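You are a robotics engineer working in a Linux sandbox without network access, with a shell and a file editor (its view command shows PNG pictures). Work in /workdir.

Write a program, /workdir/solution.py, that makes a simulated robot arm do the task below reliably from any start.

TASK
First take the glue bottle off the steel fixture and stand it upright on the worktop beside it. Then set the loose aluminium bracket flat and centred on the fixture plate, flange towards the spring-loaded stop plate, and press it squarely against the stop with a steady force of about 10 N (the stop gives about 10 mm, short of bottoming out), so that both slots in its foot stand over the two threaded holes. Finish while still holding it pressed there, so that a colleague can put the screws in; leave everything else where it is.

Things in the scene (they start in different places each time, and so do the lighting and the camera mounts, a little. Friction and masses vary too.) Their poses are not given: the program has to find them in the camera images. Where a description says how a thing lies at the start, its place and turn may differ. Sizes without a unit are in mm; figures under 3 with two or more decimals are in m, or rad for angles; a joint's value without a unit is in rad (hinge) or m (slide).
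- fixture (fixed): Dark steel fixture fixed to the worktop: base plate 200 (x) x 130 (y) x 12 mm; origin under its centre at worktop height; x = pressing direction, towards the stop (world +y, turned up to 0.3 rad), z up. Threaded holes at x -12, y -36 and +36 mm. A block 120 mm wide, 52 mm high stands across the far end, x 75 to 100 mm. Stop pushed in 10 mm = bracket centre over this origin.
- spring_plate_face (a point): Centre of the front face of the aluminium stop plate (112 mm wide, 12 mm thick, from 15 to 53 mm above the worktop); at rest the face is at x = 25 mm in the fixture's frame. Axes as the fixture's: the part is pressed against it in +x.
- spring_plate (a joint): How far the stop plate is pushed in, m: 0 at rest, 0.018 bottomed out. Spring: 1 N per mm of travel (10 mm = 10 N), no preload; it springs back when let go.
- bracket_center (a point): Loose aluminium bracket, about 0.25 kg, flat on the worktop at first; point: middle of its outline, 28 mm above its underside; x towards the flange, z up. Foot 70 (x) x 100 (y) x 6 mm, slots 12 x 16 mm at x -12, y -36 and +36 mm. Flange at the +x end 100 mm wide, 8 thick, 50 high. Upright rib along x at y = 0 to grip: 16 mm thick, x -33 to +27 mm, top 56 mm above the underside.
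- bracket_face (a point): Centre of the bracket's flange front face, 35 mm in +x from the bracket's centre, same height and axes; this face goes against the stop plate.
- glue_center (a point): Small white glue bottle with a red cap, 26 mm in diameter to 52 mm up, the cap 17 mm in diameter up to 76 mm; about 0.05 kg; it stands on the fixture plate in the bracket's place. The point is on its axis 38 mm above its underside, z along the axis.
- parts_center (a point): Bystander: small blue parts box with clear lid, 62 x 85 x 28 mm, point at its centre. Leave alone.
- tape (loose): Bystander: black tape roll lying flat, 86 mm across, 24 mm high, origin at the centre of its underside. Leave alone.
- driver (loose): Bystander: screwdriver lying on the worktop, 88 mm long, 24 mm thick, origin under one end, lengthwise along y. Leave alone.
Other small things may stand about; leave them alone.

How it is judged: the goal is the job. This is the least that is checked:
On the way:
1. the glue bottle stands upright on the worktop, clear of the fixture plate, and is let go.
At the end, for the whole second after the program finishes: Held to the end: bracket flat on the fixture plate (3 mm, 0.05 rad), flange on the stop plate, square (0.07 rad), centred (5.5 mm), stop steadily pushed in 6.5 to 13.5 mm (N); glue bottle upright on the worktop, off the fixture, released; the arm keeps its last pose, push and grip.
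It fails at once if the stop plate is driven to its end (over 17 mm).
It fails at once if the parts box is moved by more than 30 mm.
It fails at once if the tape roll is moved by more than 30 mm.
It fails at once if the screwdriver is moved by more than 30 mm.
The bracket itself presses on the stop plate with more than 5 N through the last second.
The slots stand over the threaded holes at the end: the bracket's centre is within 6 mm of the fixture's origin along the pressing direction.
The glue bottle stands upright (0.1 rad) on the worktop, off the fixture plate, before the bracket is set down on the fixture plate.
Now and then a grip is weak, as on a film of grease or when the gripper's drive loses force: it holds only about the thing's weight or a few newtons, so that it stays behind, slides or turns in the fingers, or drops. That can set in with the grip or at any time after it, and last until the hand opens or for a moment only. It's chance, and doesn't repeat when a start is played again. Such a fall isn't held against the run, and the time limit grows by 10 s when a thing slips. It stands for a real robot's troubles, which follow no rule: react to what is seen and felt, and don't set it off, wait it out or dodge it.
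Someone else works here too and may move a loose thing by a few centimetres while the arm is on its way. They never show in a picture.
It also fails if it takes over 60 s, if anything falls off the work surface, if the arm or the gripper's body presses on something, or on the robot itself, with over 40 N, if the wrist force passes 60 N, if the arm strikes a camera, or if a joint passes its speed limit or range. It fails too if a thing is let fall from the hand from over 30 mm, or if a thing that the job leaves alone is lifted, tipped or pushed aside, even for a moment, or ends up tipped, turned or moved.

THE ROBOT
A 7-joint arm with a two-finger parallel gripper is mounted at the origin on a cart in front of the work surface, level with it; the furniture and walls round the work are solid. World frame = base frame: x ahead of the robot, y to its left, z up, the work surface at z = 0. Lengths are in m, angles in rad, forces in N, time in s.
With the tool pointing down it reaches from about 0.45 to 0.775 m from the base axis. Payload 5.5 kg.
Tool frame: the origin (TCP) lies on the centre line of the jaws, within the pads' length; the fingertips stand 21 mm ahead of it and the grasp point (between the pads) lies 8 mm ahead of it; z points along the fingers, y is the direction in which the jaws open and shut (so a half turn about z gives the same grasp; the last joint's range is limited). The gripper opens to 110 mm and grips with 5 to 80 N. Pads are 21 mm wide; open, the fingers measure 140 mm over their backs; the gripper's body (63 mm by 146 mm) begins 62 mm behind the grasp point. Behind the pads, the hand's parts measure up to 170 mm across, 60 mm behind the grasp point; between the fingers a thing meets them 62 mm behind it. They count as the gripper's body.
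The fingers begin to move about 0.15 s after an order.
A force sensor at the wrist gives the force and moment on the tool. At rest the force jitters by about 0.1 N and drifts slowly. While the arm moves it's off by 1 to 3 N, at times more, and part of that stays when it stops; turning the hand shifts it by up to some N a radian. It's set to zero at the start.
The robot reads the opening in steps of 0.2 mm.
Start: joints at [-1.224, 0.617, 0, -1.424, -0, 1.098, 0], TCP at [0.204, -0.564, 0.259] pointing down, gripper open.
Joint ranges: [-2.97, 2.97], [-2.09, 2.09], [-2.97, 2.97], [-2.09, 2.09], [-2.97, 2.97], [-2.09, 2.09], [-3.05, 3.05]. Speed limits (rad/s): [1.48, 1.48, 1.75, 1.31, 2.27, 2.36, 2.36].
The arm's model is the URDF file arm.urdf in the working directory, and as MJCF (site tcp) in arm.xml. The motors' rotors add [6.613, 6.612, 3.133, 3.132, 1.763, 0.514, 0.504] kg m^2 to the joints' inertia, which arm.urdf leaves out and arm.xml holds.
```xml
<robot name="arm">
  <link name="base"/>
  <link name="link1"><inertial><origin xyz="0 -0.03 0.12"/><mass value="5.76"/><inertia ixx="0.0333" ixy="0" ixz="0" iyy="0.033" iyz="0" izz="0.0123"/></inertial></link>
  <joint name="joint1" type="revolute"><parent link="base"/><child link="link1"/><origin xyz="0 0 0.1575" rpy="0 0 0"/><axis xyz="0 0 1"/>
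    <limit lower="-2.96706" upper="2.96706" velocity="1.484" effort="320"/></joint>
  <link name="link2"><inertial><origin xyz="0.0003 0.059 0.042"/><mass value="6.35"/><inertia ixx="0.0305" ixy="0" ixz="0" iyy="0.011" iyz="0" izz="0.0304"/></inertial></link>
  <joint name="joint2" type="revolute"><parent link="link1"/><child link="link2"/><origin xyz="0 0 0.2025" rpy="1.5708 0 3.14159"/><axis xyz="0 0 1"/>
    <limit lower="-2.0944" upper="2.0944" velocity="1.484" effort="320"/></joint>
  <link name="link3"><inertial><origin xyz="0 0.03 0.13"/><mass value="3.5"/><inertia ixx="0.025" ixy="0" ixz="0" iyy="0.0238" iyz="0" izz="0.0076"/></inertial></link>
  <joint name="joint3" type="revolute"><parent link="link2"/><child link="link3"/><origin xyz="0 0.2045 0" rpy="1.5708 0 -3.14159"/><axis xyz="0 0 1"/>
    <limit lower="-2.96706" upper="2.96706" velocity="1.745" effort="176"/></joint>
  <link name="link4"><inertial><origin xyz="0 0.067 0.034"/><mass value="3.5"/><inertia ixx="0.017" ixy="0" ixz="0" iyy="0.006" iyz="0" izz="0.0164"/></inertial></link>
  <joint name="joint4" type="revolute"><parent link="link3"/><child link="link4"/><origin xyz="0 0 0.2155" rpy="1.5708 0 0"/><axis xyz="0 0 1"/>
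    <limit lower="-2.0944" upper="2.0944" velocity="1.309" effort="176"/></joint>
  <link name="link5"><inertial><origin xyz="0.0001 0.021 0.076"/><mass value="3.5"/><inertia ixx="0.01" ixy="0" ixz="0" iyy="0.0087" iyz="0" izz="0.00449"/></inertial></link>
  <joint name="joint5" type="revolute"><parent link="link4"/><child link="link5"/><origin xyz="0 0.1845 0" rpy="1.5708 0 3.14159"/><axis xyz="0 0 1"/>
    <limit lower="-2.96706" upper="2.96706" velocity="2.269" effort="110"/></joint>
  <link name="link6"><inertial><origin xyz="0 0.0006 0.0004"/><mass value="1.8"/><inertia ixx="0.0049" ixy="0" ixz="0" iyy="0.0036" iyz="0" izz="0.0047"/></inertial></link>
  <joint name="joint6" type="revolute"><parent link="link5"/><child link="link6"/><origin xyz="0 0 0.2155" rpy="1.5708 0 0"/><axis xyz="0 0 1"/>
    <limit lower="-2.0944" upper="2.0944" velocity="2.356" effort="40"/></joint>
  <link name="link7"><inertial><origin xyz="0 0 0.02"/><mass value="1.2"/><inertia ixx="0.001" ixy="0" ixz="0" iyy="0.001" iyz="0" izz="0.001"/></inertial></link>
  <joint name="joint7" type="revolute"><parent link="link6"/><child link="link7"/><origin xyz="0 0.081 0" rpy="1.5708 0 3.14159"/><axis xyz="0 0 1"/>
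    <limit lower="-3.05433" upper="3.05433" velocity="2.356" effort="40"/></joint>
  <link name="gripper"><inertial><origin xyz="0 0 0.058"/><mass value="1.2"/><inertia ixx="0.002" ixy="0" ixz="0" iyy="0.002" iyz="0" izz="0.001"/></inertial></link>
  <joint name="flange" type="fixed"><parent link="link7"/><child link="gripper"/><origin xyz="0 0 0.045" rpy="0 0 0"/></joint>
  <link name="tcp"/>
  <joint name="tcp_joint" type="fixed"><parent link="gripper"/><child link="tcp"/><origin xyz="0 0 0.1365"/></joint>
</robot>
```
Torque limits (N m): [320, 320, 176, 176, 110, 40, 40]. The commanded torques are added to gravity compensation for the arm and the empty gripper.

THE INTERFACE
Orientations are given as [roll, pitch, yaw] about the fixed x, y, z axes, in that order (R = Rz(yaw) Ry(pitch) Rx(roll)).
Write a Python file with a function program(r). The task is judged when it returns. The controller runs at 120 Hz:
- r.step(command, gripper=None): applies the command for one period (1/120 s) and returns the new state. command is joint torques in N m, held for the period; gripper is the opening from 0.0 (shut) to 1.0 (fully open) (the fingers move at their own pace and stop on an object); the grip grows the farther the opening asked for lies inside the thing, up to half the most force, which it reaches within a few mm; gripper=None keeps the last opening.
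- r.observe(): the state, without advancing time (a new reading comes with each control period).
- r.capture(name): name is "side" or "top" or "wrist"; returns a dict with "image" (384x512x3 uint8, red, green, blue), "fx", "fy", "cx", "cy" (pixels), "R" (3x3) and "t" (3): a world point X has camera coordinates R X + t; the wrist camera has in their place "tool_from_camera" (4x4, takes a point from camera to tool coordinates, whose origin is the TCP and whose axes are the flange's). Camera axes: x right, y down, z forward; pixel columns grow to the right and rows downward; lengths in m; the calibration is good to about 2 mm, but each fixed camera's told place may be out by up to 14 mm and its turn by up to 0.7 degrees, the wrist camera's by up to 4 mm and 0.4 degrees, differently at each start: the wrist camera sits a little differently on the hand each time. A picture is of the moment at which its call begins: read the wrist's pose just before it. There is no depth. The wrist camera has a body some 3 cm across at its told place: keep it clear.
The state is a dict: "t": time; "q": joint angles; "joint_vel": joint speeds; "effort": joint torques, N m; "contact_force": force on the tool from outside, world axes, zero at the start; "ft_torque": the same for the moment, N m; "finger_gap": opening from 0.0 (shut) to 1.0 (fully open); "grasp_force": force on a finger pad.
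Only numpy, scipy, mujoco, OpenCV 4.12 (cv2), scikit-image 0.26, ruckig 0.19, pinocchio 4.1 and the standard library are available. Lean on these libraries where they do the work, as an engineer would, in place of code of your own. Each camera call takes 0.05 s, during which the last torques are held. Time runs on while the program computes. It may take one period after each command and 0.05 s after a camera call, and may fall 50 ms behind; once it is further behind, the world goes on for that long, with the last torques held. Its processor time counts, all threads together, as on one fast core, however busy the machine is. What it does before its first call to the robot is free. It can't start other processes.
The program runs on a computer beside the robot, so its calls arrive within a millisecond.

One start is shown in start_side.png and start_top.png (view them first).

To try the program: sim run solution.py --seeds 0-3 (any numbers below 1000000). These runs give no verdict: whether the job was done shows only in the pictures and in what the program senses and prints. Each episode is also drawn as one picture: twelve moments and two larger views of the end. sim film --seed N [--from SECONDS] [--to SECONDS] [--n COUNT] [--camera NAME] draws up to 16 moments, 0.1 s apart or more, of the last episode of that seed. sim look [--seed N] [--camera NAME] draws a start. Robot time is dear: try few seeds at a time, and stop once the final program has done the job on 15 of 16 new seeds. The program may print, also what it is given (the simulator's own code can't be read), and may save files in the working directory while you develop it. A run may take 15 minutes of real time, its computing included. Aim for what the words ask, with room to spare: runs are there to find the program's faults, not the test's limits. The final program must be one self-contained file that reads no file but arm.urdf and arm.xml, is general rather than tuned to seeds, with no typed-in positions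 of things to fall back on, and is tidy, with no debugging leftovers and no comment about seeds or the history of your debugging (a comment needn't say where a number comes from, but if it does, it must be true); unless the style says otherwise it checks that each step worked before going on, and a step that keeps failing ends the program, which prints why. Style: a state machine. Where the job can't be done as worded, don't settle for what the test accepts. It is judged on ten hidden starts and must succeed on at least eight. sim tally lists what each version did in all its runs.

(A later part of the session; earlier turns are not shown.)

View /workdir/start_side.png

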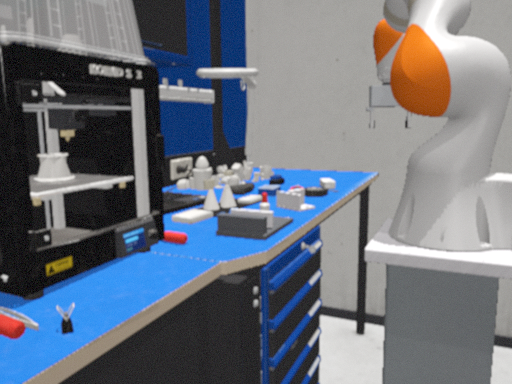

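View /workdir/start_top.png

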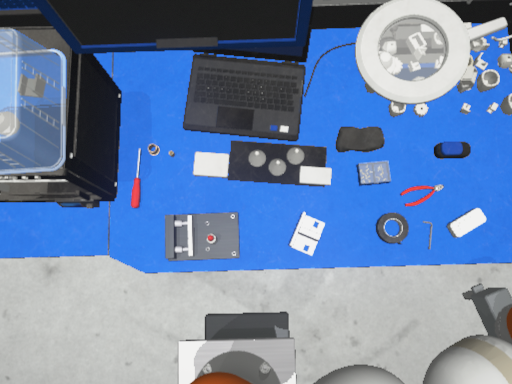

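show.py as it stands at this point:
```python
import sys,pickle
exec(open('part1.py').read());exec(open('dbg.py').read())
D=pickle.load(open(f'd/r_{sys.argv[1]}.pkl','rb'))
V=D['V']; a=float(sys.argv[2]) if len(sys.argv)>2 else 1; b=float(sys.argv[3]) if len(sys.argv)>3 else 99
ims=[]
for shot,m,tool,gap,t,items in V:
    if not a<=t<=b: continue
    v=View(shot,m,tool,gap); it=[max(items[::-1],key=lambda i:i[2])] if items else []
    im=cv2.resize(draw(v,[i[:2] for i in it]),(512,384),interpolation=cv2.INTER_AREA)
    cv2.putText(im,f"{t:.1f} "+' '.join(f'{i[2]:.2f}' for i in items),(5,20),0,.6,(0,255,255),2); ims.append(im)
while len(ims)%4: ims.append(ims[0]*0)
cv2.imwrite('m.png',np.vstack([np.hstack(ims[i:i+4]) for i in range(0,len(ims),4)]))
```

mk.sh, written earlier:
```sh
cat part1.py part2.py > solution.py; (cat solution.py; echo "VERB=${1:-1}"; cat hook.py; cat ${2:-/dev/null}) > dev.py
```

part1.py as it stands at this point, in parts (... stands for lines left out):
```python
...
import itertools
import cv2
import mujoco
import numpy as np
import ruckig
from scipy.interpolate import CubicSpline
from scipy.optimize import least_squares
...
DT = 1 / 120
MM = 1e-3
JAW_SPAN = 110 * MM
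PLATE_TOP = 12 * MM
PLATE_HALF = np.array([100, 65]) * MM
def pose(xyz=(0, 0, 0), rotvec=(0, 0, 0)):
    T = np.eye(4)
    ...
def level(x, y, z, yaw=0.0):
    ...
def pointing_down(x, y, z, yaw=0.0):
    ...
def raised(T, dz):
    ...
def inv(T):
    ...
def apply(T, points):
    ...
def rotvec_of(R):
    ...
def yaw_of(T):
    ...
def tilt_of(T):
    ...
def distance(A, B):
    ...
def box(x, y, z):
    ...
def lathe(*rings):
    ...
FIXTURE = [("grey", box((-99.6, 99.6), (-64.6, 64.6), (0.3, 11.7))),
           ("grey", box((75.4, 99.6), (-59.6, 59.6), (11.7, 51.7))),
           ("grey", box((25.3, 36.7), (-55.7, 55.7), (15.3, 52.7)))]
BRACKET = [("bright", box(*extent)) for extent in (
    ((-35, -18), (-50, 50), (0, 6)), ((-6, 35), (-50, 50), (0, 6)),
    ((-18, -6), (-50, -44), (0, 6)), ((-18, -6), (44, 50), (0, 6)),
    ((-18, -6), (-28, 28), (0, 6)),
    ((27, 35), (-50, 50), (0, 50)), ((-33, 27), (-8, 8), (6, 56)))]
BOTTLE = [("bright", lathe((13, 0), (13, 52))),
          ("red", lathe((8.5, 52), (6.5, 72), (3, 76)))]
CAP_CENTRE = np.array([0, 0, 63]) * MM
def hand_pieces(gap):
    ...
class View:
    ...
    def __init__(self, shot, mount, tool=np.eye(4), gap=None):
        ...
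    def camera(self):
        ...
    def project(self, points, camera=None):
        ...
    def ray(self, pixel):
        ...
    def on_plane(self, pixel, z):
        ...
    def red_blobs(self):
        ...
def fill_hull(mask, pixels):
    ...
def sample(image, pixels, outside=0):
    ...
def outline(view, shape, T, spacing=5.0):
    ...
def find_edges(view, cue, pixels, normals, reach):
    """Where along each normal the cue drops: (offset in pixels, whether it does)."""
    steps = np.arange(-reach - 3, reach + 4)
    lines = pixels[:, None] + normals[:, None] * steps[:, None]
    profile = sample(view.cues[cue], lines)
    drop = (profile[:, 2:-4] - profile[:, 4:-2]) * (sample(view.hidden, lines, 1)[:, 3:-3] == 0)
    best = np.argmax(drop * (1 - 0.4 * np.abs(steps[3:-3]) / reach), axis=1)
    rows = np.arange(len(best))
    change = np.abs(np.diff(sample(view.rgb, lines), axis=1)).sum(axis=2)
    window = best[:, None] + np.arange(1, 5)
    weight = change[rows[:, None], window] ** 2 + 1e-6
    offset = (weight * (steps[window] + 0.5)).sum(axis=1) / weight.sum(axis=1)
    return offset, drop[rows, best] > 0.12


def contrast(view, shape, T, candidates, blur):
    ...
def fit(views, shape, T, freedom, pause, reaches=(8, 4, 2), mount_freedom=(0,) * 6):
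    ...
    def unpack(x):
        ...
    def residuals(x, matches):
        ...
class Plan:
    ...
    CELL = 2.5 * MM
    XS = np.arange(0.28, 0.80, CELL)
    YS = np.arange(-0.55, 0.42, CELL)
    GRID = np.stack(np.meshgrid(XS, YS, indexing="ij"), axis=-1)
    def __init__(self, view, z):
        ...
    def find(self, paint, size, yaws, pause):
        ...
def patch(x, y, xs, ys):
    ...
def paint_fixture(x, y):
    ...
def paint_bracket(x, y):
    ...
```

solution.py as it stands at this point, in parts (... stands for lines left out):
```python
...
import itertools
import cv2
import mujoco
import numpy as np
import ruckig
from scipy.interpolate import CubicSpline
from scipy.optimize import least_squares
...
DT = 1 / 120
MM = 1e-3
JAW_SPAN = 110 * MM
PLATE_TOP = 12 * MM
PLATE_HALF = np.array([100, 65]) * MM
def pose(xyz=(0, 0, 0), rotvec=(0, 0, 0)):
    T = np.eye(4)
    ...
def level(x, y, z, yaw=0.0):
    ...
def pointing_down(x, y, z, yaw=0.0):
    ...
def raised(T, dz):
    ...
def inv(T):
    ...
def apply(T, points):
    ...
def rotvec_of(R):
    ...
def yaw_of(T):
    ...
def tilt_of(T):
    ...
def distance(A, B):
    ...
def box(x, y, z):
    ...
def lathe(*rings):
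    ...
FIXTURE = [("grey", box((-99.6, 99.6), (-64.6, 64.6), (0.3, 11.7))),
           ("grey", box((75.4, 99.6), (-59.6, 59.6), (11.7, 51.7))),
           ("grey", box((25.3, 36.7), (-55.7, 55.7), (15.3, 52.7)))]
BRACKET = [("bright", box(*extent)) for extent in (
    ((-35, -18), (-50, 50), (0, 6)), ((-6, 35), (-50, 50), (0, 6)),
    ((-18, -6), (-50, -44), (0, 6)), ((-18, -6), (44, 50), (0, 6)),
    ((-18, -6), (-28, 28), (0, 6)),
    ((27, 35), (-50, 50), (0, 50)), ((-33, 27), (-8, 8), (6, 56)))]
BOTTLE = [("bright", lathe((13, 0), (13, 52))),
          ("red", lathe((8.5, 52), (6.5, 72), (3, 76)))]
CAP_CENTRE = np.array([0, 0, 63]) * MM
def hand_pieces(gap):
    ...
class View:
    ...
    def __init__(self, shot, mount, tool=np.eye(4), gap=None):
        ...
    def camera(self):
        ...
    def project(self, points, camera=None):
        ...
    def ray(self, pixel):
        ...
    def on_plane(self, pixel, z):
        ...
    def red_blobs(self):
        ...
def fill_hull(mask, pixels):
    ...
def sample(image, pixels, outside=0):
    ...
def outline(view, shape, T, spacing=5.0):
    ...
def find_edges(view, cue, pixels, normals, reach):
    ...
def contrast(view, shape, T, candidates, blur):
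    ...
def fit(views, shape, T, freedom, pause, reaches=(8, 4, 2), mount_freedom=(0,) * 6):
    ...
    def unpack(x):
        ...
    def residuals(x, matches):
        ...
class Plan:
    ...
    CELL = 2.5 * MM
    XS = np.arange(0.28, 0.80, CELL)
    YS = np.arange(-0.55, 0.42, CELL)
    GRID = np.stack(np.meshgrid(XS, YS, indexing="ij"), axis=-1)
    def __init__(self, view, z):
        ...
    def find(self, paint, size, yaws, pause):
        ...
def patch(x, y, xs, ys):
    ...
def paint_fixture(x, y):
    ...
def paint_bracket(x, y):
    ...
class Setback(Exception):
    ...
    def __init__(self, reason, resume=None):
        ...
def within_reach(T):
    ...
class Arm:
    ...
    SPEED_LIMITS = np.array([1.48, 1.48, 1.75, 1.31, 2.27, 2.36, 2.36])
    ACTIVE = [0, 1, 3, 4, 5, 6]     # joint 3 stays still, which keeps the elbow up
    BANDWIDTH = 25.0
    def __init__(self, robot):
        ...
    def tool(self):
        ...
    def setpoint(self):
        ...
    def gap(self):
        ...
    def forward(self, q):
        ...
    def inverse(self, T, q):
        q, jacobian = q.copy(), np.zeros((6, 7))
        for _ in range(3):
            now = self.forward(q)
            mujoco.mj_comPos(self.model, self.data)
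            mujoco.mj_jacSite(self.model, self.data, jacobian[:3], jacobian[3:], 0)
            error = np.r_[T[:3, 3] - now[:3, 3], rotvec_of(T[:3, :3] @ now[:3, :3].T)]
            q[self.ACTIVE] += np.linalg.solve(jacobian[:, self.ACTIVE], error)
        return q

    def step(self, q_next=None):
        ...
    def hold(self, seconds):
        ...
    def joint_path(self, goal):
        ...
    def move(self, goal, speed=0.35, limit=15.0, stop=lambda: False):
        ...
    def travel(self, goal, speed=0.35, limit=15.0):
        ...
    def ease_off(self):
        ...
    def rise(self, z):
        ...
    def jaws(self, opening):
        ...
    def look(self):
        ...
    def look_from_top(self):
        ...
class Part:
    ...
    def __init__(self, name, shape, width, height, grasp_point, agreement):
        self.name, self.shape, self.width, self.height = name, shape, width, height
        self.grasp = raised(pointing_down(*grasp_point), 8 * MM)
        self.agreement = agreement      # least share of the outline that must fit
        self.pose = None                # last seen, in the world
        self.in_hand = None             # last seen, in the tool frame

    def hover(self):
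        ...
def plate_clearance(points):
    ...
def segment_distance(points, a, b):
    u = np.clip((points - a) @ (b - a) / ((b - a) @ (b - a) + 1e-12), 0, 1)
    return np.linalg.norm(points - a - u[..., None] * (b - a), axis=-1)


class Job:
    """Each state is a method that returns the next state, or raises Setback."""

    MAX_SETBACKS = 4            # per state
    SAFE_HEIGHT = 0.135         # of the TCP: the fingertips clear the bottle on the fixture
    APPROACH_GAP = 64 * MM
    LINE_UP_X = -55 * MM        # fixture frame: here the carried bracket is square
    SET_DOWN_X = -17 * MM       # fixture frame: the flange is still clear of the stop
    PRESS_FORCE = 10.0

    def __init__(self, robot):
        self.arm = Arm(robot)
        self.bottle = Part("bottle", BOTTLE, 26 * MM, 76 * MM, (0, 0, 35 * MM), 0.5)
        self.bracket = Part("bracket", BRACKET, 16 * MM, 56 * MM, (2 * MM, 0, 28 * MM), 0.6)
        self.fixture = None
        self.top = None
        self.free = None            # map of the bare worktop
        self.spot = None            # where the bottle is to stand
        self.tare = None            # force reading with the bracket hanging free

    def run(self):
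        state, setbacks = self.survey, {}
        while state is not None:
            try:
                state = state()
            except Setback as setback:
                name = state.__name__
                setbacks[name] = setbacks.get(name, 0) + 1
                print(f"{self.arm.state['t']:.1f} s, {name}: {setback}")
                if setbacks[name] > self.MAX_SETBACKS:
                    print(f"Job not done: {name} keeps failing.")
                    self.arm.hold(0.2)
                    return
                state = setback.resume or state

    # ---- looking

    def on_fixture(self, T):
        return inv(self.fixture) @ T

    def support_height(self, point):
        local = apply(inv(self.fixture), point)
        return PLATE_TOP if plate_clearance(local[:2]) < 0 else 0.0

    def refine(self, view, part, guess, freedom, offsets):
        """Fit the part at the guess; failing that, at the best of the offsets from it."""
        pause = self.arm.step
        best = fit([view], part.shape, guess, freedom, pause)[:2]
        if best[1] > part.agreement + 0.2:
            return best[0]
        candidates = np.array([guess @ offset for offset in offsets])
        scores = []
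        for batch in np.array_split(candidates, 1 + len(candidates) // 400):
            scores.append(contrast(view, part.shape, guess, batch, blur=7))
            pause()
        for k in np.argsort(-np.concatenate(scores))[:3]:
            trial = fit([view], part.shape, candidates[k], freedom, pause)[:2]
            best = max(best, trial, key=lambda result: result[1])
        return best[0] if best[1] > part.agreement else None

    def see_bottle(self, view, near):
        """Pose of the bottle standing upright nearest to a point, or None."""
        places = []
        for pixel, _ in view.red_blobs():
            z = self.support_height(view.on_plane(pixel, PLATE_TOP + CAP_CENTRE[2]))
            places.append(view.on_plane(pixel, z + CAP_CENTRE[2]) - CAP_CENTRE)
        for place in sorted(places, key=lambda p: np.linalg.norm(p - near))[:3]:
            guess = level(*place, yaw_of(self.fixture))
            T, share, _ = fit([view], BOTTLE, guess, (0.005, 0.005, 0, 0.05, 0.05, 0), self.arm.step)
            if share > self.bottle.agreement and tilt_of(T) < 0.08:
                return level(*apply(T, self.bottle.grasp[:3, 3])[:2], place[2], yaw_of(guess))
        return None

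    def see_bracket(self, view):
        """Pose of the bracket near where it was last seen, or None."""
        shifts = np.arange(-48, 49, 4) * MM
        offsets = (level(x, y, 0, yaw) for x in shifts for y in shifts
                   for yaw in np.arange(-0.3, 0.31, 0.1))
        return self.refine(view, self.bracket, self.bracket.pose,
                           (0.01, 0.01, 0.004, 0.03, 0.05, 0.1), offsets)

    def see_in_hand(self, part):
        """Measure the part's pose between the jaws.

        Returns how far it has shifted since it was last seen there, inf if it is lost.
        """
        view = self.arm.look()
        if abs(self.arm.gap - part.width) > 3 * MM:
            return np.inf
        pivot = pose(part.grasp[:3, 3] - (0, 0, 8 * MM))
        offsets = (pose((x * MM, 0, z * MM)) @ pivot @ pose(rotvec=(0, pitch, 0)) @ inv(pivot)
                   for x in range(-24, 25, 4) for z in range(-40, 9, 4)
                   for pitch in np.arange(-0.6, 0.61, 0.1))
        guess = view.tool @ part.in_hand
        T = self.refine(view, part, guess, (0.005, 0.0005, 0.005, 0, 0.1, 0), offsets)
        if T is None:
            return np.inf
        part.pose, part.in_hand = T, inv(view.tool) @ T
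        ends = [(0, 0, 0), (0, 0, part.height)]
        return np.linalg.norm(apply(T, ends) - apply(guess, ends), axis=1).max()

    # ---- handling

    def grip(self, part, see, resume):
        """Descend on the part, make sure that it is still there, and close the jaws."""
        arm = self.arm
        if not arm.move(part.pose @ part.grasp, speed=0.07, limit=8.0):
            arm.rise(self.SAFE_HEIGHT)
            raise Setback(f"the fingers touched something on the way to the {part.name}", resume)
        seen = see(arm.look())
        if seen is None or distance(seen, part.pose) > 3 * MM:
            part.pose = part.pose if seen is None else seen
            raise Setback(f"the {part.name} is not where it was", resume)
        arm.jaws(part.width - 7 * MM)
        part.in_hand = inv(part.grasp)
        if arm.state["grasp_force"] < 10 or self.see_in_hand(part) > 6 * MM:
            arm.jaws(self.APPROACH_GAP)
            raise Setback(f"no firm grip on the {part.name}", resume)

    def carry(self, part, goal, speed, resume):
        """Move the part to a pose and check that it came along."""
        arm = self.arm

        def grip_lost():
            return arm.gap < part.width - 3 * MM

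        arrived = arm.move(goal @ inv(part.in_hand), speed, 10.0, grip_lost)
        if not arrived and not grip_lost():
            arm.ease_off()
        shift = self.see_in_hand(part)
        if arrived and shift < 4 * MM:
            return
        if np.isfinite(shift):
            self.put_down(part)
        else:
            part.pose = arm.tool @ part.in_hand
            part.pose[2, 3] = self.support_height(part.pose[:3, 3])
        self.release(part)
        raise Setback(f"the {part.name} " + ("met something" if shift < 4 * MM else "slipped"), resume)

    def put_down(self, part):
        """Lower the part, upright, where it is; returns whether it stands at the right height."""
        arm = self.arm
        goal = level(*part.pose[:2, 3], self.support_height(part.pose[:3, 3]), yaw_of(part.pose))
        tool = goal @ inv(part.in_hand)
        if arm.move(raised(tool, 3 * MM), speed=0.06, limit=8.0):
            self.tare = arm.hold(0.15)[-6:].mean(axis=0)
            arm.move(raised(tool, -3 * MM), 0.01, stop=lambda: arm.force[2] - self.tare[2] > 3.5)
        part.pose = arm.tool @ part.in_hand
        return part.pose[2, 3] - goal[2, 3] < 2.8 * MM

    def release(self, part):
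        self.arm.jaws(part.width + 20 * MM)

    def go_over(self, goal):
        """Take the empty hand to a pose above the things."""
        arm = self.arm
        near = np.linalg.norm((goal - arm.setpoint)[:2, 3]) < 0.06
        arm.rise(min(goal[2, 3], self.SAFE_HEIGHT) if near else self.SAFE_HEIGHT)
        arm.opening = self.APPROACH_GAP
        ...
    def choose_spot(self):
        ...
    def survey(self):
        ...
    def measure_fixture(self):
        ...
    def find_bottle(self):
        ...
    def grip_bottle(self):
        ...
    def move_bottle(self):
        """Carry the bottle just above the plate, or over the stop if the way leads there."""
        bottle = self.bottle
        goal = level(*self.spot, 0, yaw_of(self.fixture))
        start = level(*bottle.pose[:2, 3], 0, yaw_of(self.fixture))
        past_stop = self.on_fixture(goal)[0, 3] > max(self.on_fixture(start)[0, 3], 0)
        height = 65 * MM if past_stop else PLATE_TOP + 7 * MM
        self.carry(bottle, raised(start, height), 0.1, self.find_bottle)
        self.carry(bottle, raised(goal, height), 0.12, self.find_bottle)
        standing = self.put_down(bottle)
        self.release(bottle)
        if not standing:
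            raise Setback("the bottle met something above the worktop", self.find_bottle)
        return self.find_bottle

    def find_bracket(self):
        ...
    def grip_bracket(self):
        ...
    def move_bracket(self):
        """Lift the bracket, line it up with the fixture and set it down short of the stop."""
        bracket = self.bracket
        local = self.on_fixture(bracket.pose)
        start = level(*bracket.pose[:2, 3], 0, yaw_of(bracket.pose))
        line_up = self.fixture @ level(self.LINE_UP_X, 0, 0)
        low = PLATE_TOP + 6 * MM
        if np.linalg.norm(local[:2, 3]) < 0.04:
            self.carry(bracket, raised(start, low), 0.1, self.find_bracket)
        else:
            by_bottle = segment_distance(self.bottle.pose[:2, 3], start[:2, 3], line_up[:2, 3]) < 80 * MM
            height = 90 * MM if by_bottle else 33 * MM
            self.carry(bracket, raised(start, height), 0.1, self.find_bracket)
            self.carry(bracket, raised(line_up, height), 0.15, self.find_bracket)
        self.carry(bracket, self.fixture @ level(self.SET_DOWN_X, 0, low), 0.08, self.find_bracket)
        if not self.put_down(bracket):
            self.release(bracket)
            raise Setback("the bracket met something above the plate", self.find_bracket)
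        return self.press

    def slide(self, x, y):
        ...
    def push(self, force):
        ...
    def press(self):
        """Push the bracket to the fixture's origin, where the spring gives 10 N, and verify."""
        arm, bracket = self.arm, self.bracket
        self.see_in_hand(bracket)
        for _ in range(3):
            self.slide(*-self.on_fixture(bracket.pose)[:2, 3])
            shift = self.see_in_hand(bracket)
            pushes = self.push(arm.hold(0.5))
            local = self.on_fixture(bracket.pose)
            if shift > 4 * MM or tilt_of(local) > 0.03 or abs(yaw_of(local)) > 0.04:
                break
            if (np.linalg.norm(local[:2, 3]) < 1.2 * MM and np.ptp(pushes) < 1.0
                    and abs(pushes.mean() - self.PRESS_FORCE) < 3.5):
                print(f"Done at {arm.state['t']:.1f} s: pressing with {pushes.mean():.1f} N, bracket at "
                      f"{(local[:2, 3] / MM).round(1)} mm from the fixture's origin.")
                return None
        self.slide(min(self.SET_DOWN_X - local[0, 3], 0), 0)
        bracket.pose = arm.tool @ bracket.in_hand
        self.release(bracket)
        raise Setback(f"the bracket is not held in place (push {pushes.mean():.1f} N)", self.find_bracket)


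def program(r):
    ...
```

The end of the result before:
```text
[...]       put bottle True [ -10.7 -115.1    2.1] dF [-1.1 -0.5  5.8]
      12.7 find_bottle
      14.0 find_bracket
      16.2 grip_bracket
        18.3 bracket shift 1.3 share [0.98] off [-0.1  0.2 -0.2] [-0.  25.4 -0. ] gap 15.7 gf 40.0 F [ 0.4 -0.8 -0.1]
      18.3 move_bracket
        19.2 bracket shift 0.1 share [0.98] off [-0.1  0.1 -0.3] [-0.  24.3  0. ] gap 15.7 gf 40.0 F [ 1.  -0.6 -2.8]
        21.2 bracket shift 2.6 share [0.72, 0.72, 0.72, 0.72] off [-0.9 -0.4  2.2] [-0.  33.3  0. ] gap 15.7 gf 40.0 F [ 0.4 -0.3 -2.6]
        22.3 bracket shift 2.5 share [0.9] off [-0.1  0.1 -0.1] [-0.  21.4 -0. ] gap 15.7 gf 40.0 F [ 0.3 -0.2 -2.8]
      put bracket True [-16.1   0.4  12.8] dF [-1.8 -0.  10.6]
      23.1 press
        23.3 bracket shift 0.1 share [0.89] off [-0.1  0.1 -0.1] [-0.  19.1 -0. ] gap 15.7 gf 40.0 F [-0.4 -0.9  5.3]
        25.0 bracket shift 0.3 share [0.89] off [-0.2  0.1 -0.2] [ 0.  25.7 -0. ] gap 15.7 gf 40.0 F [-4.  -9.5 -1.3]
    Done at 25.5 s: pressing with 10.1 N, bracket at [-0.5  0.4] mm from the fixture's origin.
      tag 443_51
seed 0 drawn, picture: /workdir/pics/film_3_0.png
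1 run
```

```bash
cd /workdir; python show.py 443_51
```

View /workdir/m.png

View /workdir/pics/film_3_0.png

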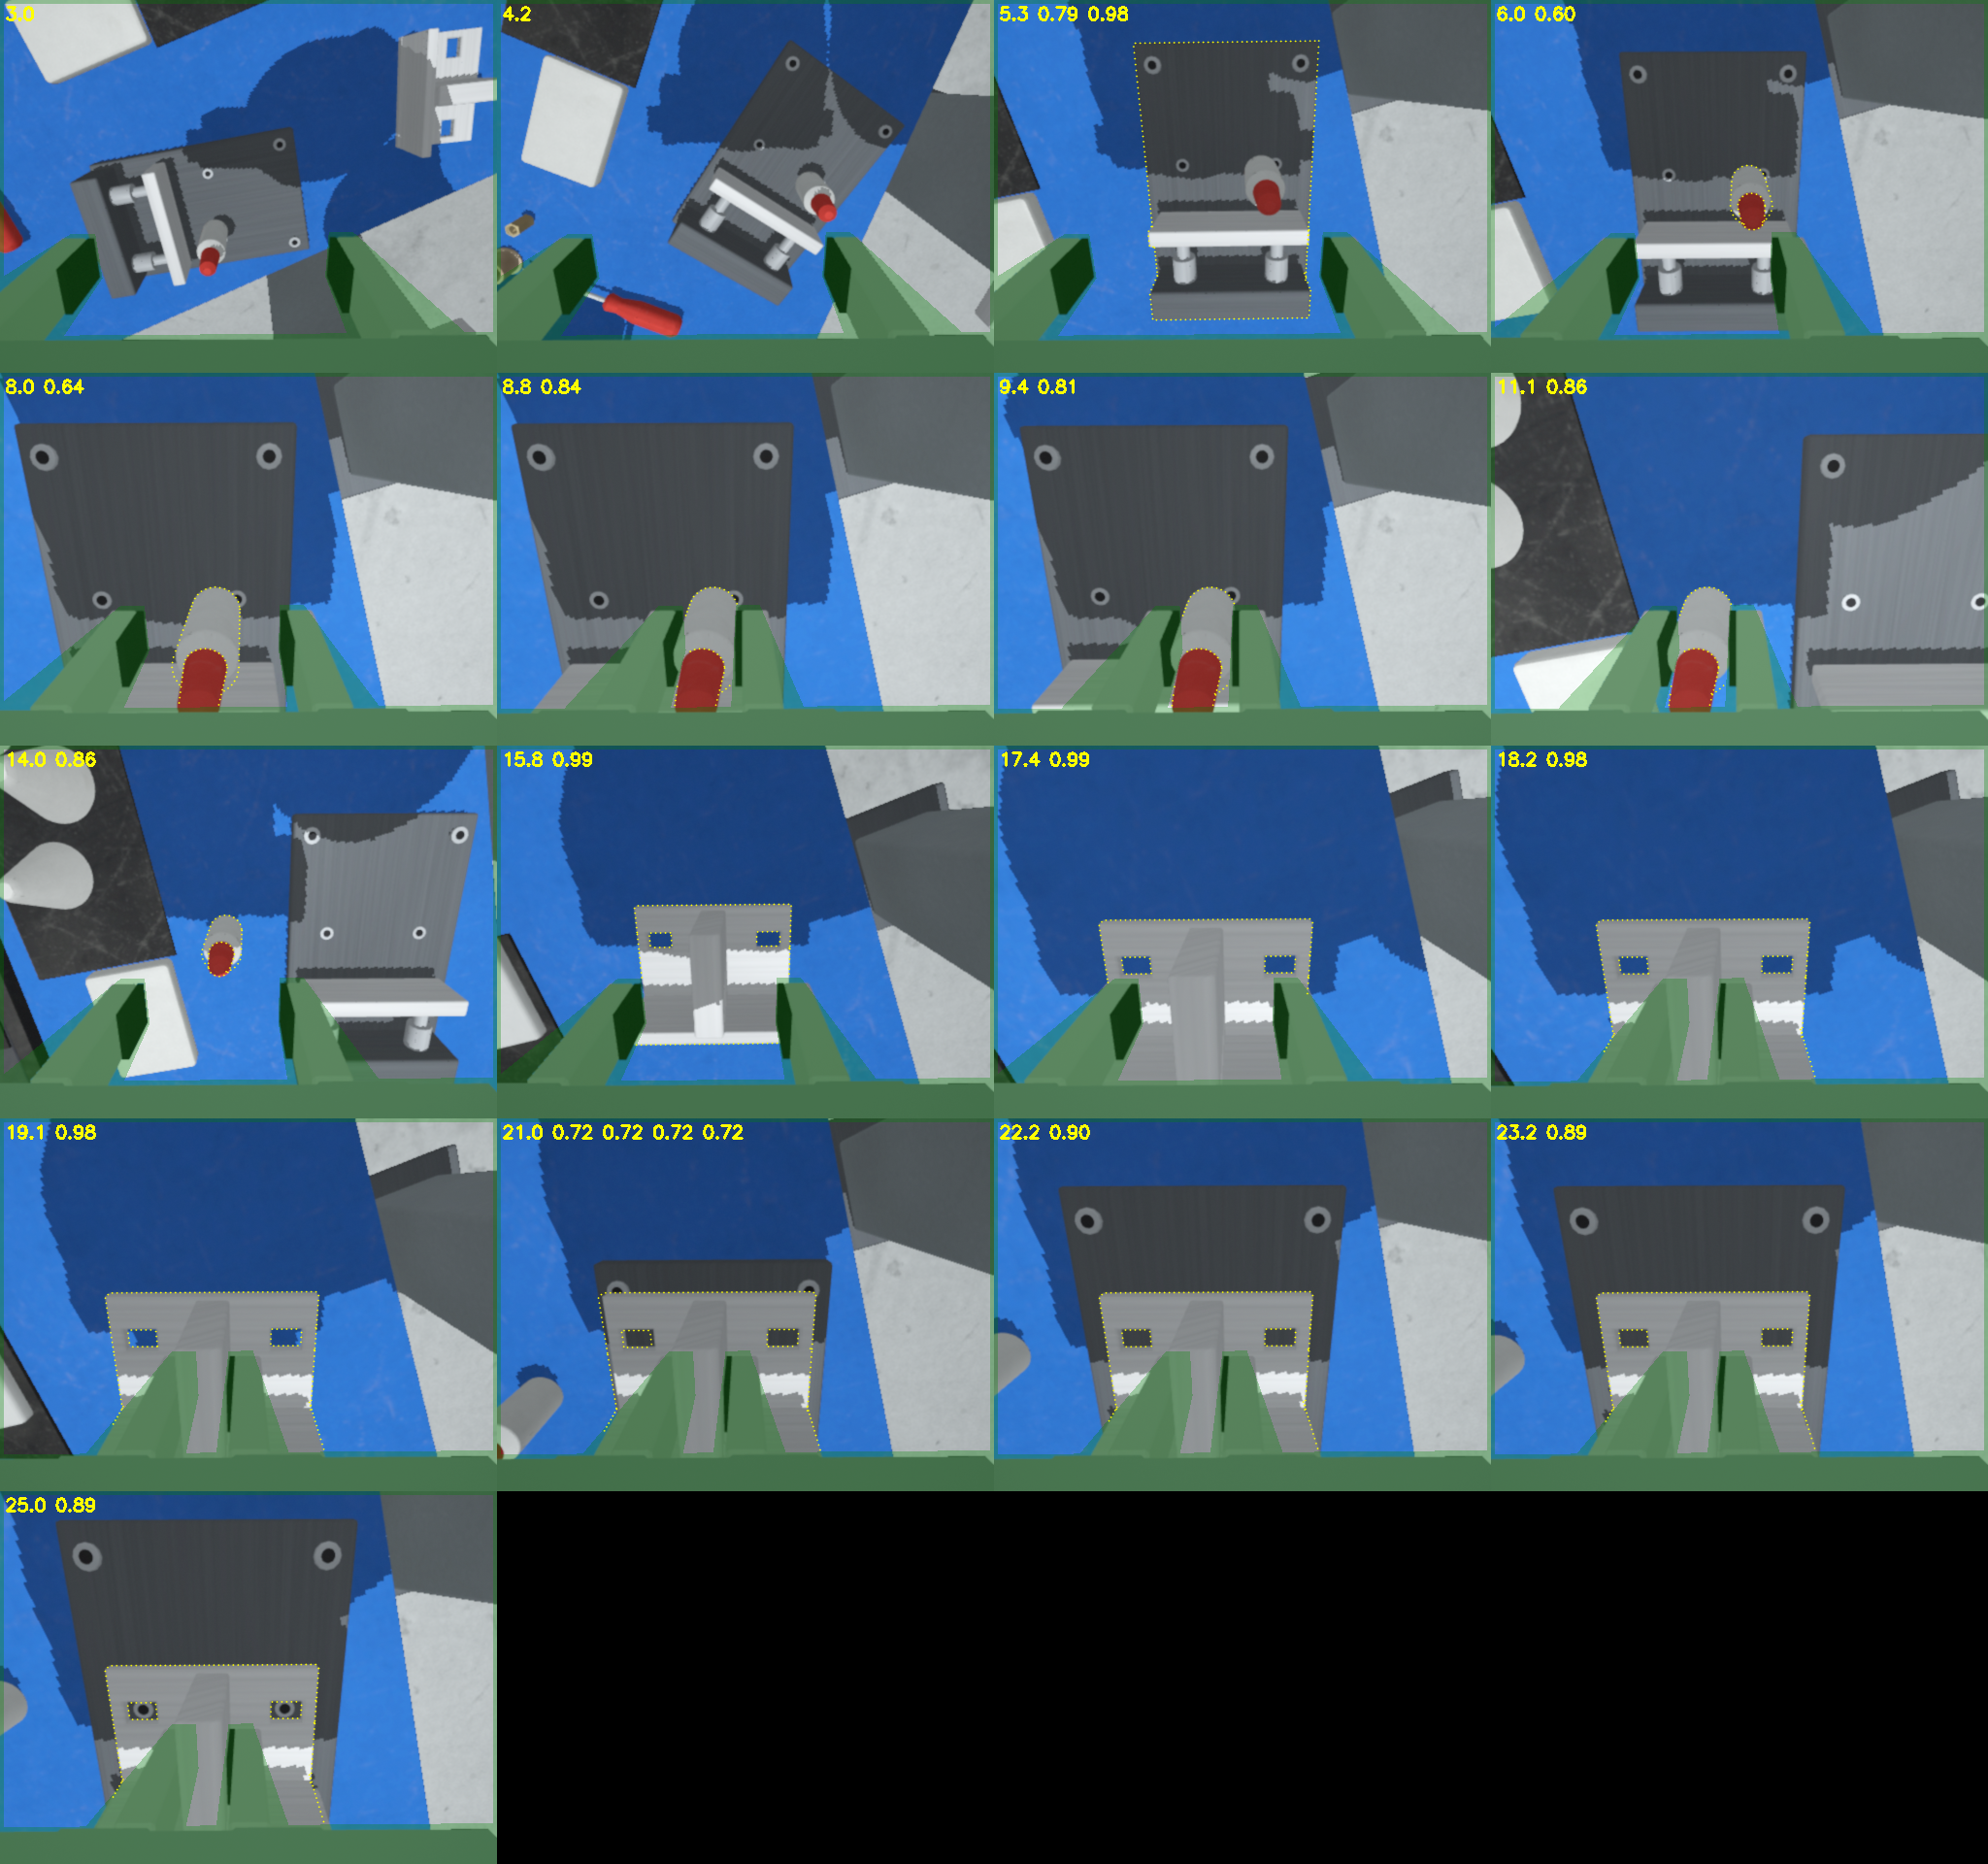

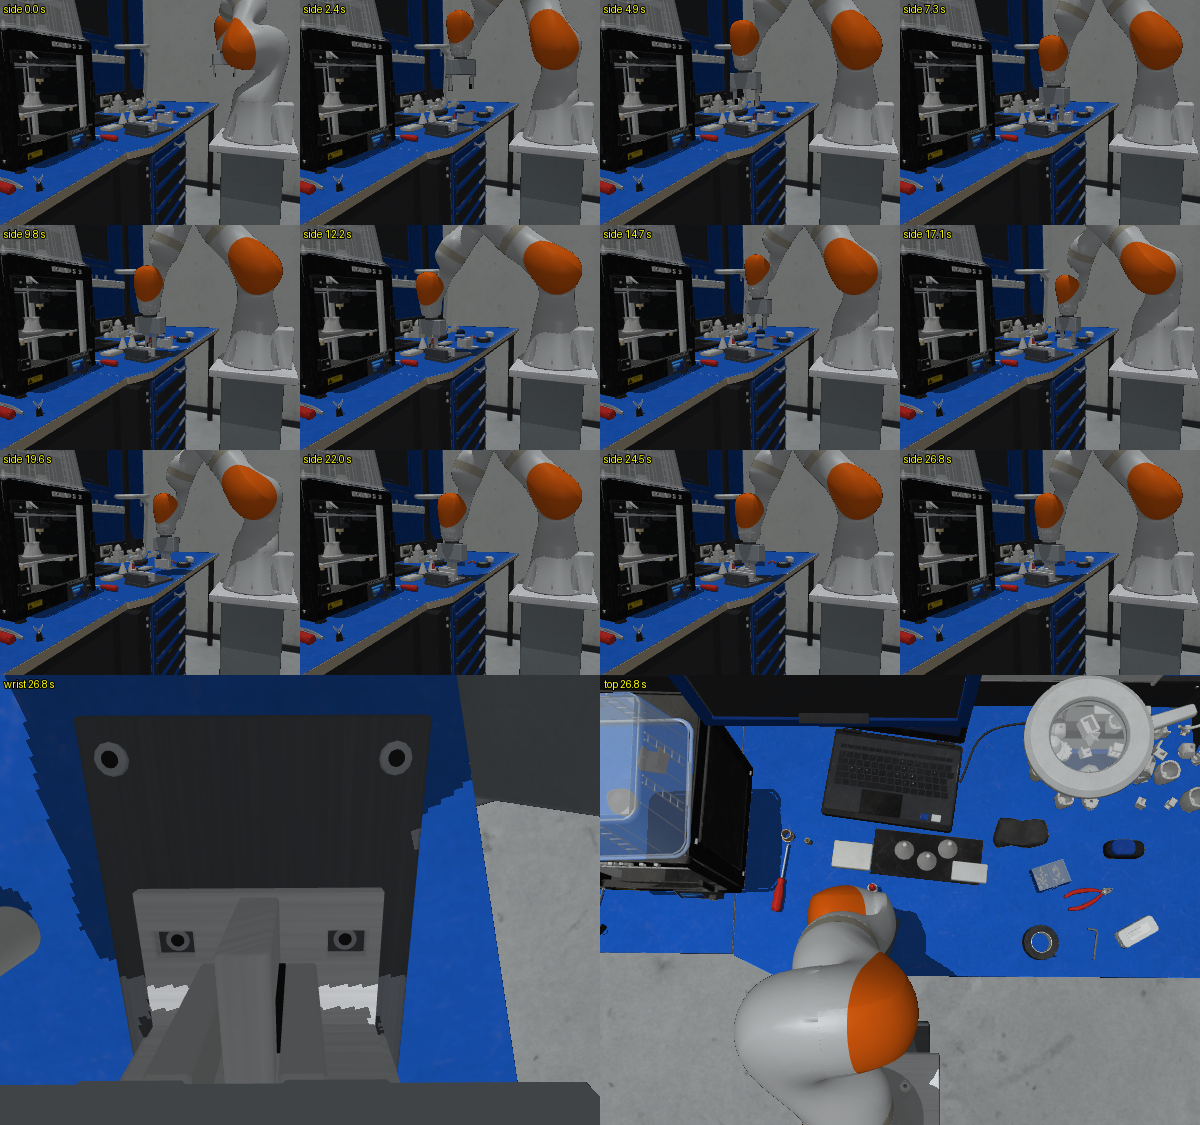

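```bash
cd /workdir; python - <<'E'
s=open('part1.py').read()
s=s.replace("best = np.argmax(drop * (1 - 0.4 * np.abs(steps[3:-3]) / reach), axis=1)","best = np.argmax(np.tanh(drop / 0.25) * (1 - 0.4 * np.abs(steps[3:-3]) / reach), axis=1)")
open('part1.py','w').write(s)
s=open('part2.py').read()
def rep(a,b):
    global s
    assert a in s,a
    s=s.replace(a,b)
rep('''        self.in_hand = None             # last seen, in the tool frame
''','''        self.in_hand = None             # in the tool frame
        self.first_seen = None          # in the tool frame, as seen just after gripping
''')
rep('''        return self.refine(view, self.bracket, self.bracket.pose,
                           (0.01, 0.01, 0.004, 0.03, 0.05, 0.1), offsets)
''','''        T = self.refine(view, self.bracket, self.bracket.pose,
                        (0.01, 0.01, 0.005, 0.1, 0.1, 0.1), offsets)
        if T is None or tilt_of(T) > 0.08:
            return T
        flat = level(*T[:2, 3], self.support_height(T[:3, 3]), yaw_of(T))
        return fit([view], BRACKET, flat, (0.01, 0.01, 0, 0, 0, 0.1), self.arm.step, (4, 2))[0]
''')
a=s.index("    def see_in_hand");b=s.index("    # ---- handling")
s=s[:a]+'''    def see_in_hand(self, part):
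        """Update the part's pose between the jaws.

        Returns how far it has shifted there since it was gripped, inf if it is lost.
        """
        view = self.arm.look()
        part.pose = view.tool @ part.in_hand
        if abs(self.arm.gap - part.width) > 3 * MM:
            return np.inf
        pivot = pose(part.grasp[:3, 3] - (0, 0, 8 * MM))
        offsets = (pose((x * MM, 0, z * MM)) @ pivot @ pose(rotvec=(0, pitch, 0)) @ inv(pivot)
                   for x in range(-24, 25, 4) for z in range(-40, 9, 4)
                   for pitch in np.arange(-0.6, 0.61, 0.1))
        T = self.refine(view, part, part.pose, (0.005, 0.0005, 0.005, 0, 0.1, 0), offsets)
        if T is None:
            return np.inf
        seen = inv(view.tool) @ T
        if part.first_seen is None:
            part.first_seen = seen
        ends = [(0, 0, 0), (0, 0, part.height)]
        shift = np.linalg.norm(apply(seen, ends) - apply(part.first_seen, ends), axis=1).max()
        moved = seen @ inv(part.first_seen) if shift > 1.5 * MM else np.eye(4)
        part.in_hand = moved @ part.as_gripped
        part.pose = view.tool @ part.in_hand
        return shift

'''+s[b:]
rep('''        self.first_seen = None          # in the tool frame, as seen just after gripping
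''','''        self.as_gripped = None          # in the tool frame, when the jaws closed
        self.first_seen = None          # the same as seen then, to cancel the fit's bias
''')
rep("speed=0.07, limit=8.0","speed=0.05, limit=8.0")
rep('''        part.in_hand = inv(part.grasp)
        if arm.state["grasp_force"] < 10 or self.see_in_hand(part) > 6 * MM:
''','''        part.in_hand = part.as_gripped = inv(part.grasp)
        part.first_seen = None
        if arm.state["grasp_force"] < 10 or np.isinf(self.see_in_hand(part)):
''')
rep('''            part.pose = arm.tool @ part.in_hand
            part.pose[2, 3] = self''','''            part.pose[2, 3] = self''')
a=s.index("    def put_down");b=s.index("    def release")
s=s[:a]+'''    def put_down(self, part):
        """Lower the part, upright, where it is; returns whether it stands at the right height."""
        arm = self.arm
        floor = self.support_height(part.pose[:3, 3])
        tool = level(*part.pose[:2, 3], 0, yaw_of(part.pose)) @ inv(part.in_hand)
        corners = apply(self.on_fixture(part.pose), np.vstack([piece for _, piece in part.shape]))
        highest = PLATE_TOP if plate_clearance(corners[:, :2]).min() < 2 * MM else 0.0
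        if arm.move(raised(tool, min(highest + 2.5 * MM, part.pose[2, 3])), speed=0.04, limit=6.0):
            self.tare = arm.hold(0.2)[-10:].mean(axis=0)
            arm.move(raised(tool, floor - 2.5 * MM), 0.007,
                     stop=lambda: arm.force[2] - self.tare[2] > 3.0)
        part.pose = arm.tool @ part.in_hand
        return abs(part.pose[2, 3] - floor) < 2 * MM

'''+s[b:]
rep('''        standing = self.put_down(bottle)
        self.release(bottle)
        if not standing:
            raise Setback("the bottle met something above the worktop", self.find_bottle)
''','''        touched = self.put_down(bottle)
        self.release(bottle)
        if not touched:
            raise Setback("the bottle was not felt to touch the worktop", self.find_bottle)
''')
rep('"the bracket met something above the plate"','"the bracket was not felt to touch the plate"')
rep('''        best = fit([view], part.shape, guess, freedom, pause)[:2]
        if best[1] > part.agreement + 0.2:
            return best[0]
''','''        best = (guess, 0.0)
        for reaches in ((3, 2), (12, 8, 4, 2)):
            trial = fit([view], part.shape, guess, freedom, pause, reaches)[:2]
            best = max(best, trial, key=lambda result: result[1])
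            if best[1] > part.agreement + 0.25:
                return best[0]
''')
rep('''        self.see_in_hand(bracket)
        for _ in range(3):''','''        for _ in range(3):''')
open('part2.py','w').write(s)
E
sh mk.sh; sim run dev.py --seeds 1-4
```

```text
seed 1: ran (2.05 s)
  peaks (forces smoothed over 0.04 s; joint_speed as a share of its limit): {'wrist_N': 0.6, 'joint_speed': 0.01}
  printed:
      0.0 survey
      0.6 measure_fixture
    0.6 s, measure_fixture: [0.5 0.1 0.2] is out of the arm's reach
      0.6 measure_fixture
    0.6 s, measure_fixture: [0.5 0.1 0.2] is out of the arm's reach
      0.6 measure_fixture
    0.6 s, measure_fixture: [0.5 0.1 0.2] is out of the arm's reach
      0.6 measure_fixture
    0.6 s, measure_fixture: [0.5 0.1 0.2] is out of the arm's reach
      0.6 measure_fixture
    0.6 s, measure_fixture: [0.5 0.1 0.2] is out of the arm's reach
    Job not done: measure_fixture keeps failing.
      tag 430_162
seed 2: ran (39.13 s, 0.05 s of it while the program computed)
  peaks (forces smoothed over 0.04 s; joint_speed as a share of its limit): {'wrist_N': 12.5, 'joint_speed': 0.64}; upsets: ['bracket was moved 19 mm at 2.1 s']
  printed:
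      0.0 survey
      0.6 measure_fixture
      calib 0.99 [-0.  -2.  -3.2] [-1.  -2.4 -2.9] fix [470.   38.2] 1.324
      5.5 find_bottle
      6.1 grip_bottle
        9.1 bottle shift 0.0 share [0.76] off [0. 0. 0.] [0. 0. 0.] gap 25.3 gf 40.0 F [ 0.1 -0.3 -0.1]
      9.1 move_bottle
        9.9 bottle shift 1.3 share [0.73, 0.72, 0.72, 0.74, 0.72] off [0. 0. 0.] [0. 0. 0.] gap 25.3 gf 40.0 F [-0.2 -0.4 -0.5]
        11.8 bottle shift 1.5 share [0.87] off [-0.5  0.1  1.2] [-0.  -5.7  0. ] gap 25.3 gf 40.0 F [ 0.1 -0.2 -0.3]
      put bottle True [-130.2 -102.2    1.2] dF [-0.6 -0.1  3.5]
      13.6 find_bottle
      14.8 find_bracket
      17.1 grip_bracket
        19.5 bracket shift 0.0 share [0.96] off [0. 0. 0.] [0. 0. 0.] gap 15.7 gf 40.0 F [-0.   0.1  0.1]
      19.5 move_bracket
        20.9 bracket shift 0.2 share [0.97] off [0. 0. 0.] [0. 0. 0.] gap 15.7 gf 40.0 F [-0.  -0.2 -2.3]
        22.9 bracket shift 0.2 share [0.84, 0.83, 0.85, 0.82, 0.82] off [0. 0. 0.] [0. 0. 0.] gap 15.7 gf 38.5 F [-0.2 -0.5 -2.2]
        24.4 bracket shift 0.2 share [0.85] off [0. 0. 0.] [0. 0. 0.] gap 15.7 gf 38.5 F [-0.1 -0.3 -2.2]
      put bracket True [-17.   -0.   11.9] dF [-0.6  0.2  1.5]
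      25.4 press
        27.5 bracket shift 6.7 share [0.38, 0.77, 0.77, 0.76, 0.75] off [-6.4 -0.   0.3] [ 0.  -3.7 -0. ] gap 15.7 gf 38.5 F [-0.6 -3.4  0.7]
    29.8 s, press: the bracket is not held in place (push 3.1 N)
      29.8 find_bracket
      30.9 grip_bracket
        33.3 bracket shift 0.0 share [0.87] off [0. 0. 0.] [0. 0. 0.] gap 15.7 gf 40.0 F [-0.3 -0.3 -0.1]
      33.3 move_bracket
        33.8 bracket shift 0.0 share [0.87] off [0. 0. 0.] [0. 0. 0.] gap 15.7 gf 40.0 F [-0.2 -0.3 -2.1]
        34.2 bracket shift 0.0 share [0.84, 0.86] off [0. 0. 0.] [0. 0. 0.] gap 15.7 gf 40.0 F [ 0.1 -0.5 -2.5]
      put bracket True [-17.   0.  12.] dF [-0.8 -0.2  5.2]
      35.3 press
        37.3 bracket shift 0.1 share [0.81, 0.81, 0.81, 0.81, 0.81] off [0. 0. 0.] [0. 0. 0.] gap 15.7 gf 40.0 F [ -1.5 -10.1  -1.2]
    Done at 37.8 s: pressing with 9.7 N, bracket at [-0.3  0.1] mm from the fixture's origin.
      tag 470_38
seed 3: ran (28.35 s)
  peaks (forces smoothed over 0.04 s; joint_speed as a share of its limit): {'wrist_N': 14.84, 'joint_speed': 0.65}; upsets: ['bracket was moved 25 mm at 1.4 s']
  printed:
      0.0 survey
      0.6 measure_fixture
      calib 0.94 [-0.5  1.1 -0.2] [2.2 3.2 2.6] fix [424.2  36.9] 1.618
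      5.5 find_bottle
      6.0 grip_bottle
        9.1 bottle shift 0.0 share [0.89] off [0. 0. 0.] [0. 0. 0.] gap 25.3 gf 40.0 F [-0.1 -0.1 -0.4]
      9.1 move_bottle
        9.7 bottle shift 0.5 share [0.92] off [0. 0. 0.] [0. 0. 0.] gap 25.3 gf 40.0 F [-0.1 -0.2 -1. ]
        11.2 bottle shift 1.5 share [0.87] off [ 0.4 -0.1 -1.3] [ 0.   5.6 -0. ] gap 25.3 gf 40.0 F [-0.  -0.3 -0.7]
      put bottle True [ -11.8 -115.5   -1.2] dF [-0.7  0.4  4.2]
      13.2 find_bottle
      14.4 find_bracket
      17.4 grip_bracket
        19.8 bracket shift 0.0 share [0.98] off [0. 0. 0.] [0. 0. 0.] gap 15.7 gf 40.0 F [ 0.1 -0.3 -0.3]
      19.8 move_bracket
        20.6 bracket shift 0.0 share [0.98] off [0. 0. 0.] [0. 0. 0.] gap 15.7 gf 40.0 F [ 0.  -0.1 -3.5]
        22.7 bracket shift 0.1 share [0.93] off [0. 0. 0.] [0. 0. 0.] gap 15.7 gf 40.0 F [-0.2 -0.2 -3.6]
        23.7 bracket shift 0.2 share [0.98] off [0. 0. 0.] [0. 0. 0.] gap 15.7 gf 40.0 F [-0.   0.  -3.6]
      put bracket True [-17.  -0.  12.] dF [-1.2 -0.4  6.5]
      24.8 press
        26.6 bracket shift 0.1 share [0.88] off [0. 0. 0.] [0. 0. 0.] gap 15.7 gf 40.0 F [  0.6 -10.   -1. ]
    Done at 27.1 s: pressing with 10.1 N, bracket at [-0.2 -0. ] mm from the fixture's origin.
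      tag 424_37
seed 4: ran (27.92 s)
  peaks (forces smoothed over 0.04 s; joint_speed as a share of its limit): {'wrist_N': 12.24, 'joint_speed': 0.64}
  printed:
      0.0 survey
      0.6 measure_fixture
      calib 1.0 [ 0.6  3.4 -4.6] [ 3.2 -1.4  7.7] fix [461.8 143.2] 1.401
      5.9 find_bottle
      6.5 grip_bottle
        9.5 bottle shift 0.0 share [0.94] off [0. 0. 0.] [0. 0. 0.] gap 25.3 gf 40.0 F [ 0.2  0.3 -0.1]
      9.5 move_bottle
        10.1 bottle shift 0.1 share [0.94] off [0. 0. 0.] [0. 0. 0.] gap 25.3 gf 40.0 F [ 0.3  0.4 -0.5]
        11.7 bottle shift 0.2 share [0.94] off [0. 0. 0.] [0. 0. 0.] gap 25.3 gf 40.0 F [ 0.1  0.6 -0.4]
      put bottle True [ -39.9 -111.6    0.1] dF [-0.8 -0.3  3.5]
      13.6 find_bottle
      14.7 find_bracket
      17.0 grip_bracket
        19.4 bracket shift 0.0 share [0.99] off [0. 0. 0.] [0. 0. 0.] gap 15.7 gf 39.9 F [ 0.3 -0.4 -0.2]
      19.4 move_bracket
        20.2 bracket shift 0.1 share [0.99] off [0. 0. 0.] [0. 0. 0.] gap 15.7 gf 39.9 F [ 0.3  0.3 -2.9]
        22.3 bracket shift 0.2 share [0.9] off [0. 0. 0.] [0. 0. 0.] gap 15.7 gf 39.9 F [ 0.4  0.4 -3. ]
        23.3 bracket shift 0.1 share [0.95] off [0. 0. 0.] [0. 0. 0.] gap 15.7 gf 39.9 F [ 0.2  0.3 -2.5]
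      put bracket True [-17.   -0.   12.1] dF [-0.7 -0.2  4.5]
      24.3 press
        26.1 bracket shift 0.1 share [0.91] off [0. 0. 0.] [0. 0. 0.] gap 15.7 gf 39.9 F [-0.3 -9.  -0.7]
    Done at 26.6 s: pressing with 9.2 N, bracket at [-0.3  0.1] mm from the fixture's origin.
      tag 462_143
seed 1 drawn, picture: /workdir/pics/film_7_1.png
seed 2 drawn, picture: /workdir/pics/film_7_2.png
seed 3 drawn, picture: /workdir/pics/film_7_3.png
seed 4 drawn, picture: /workdir/pics/film_7_4.png
4 run
```

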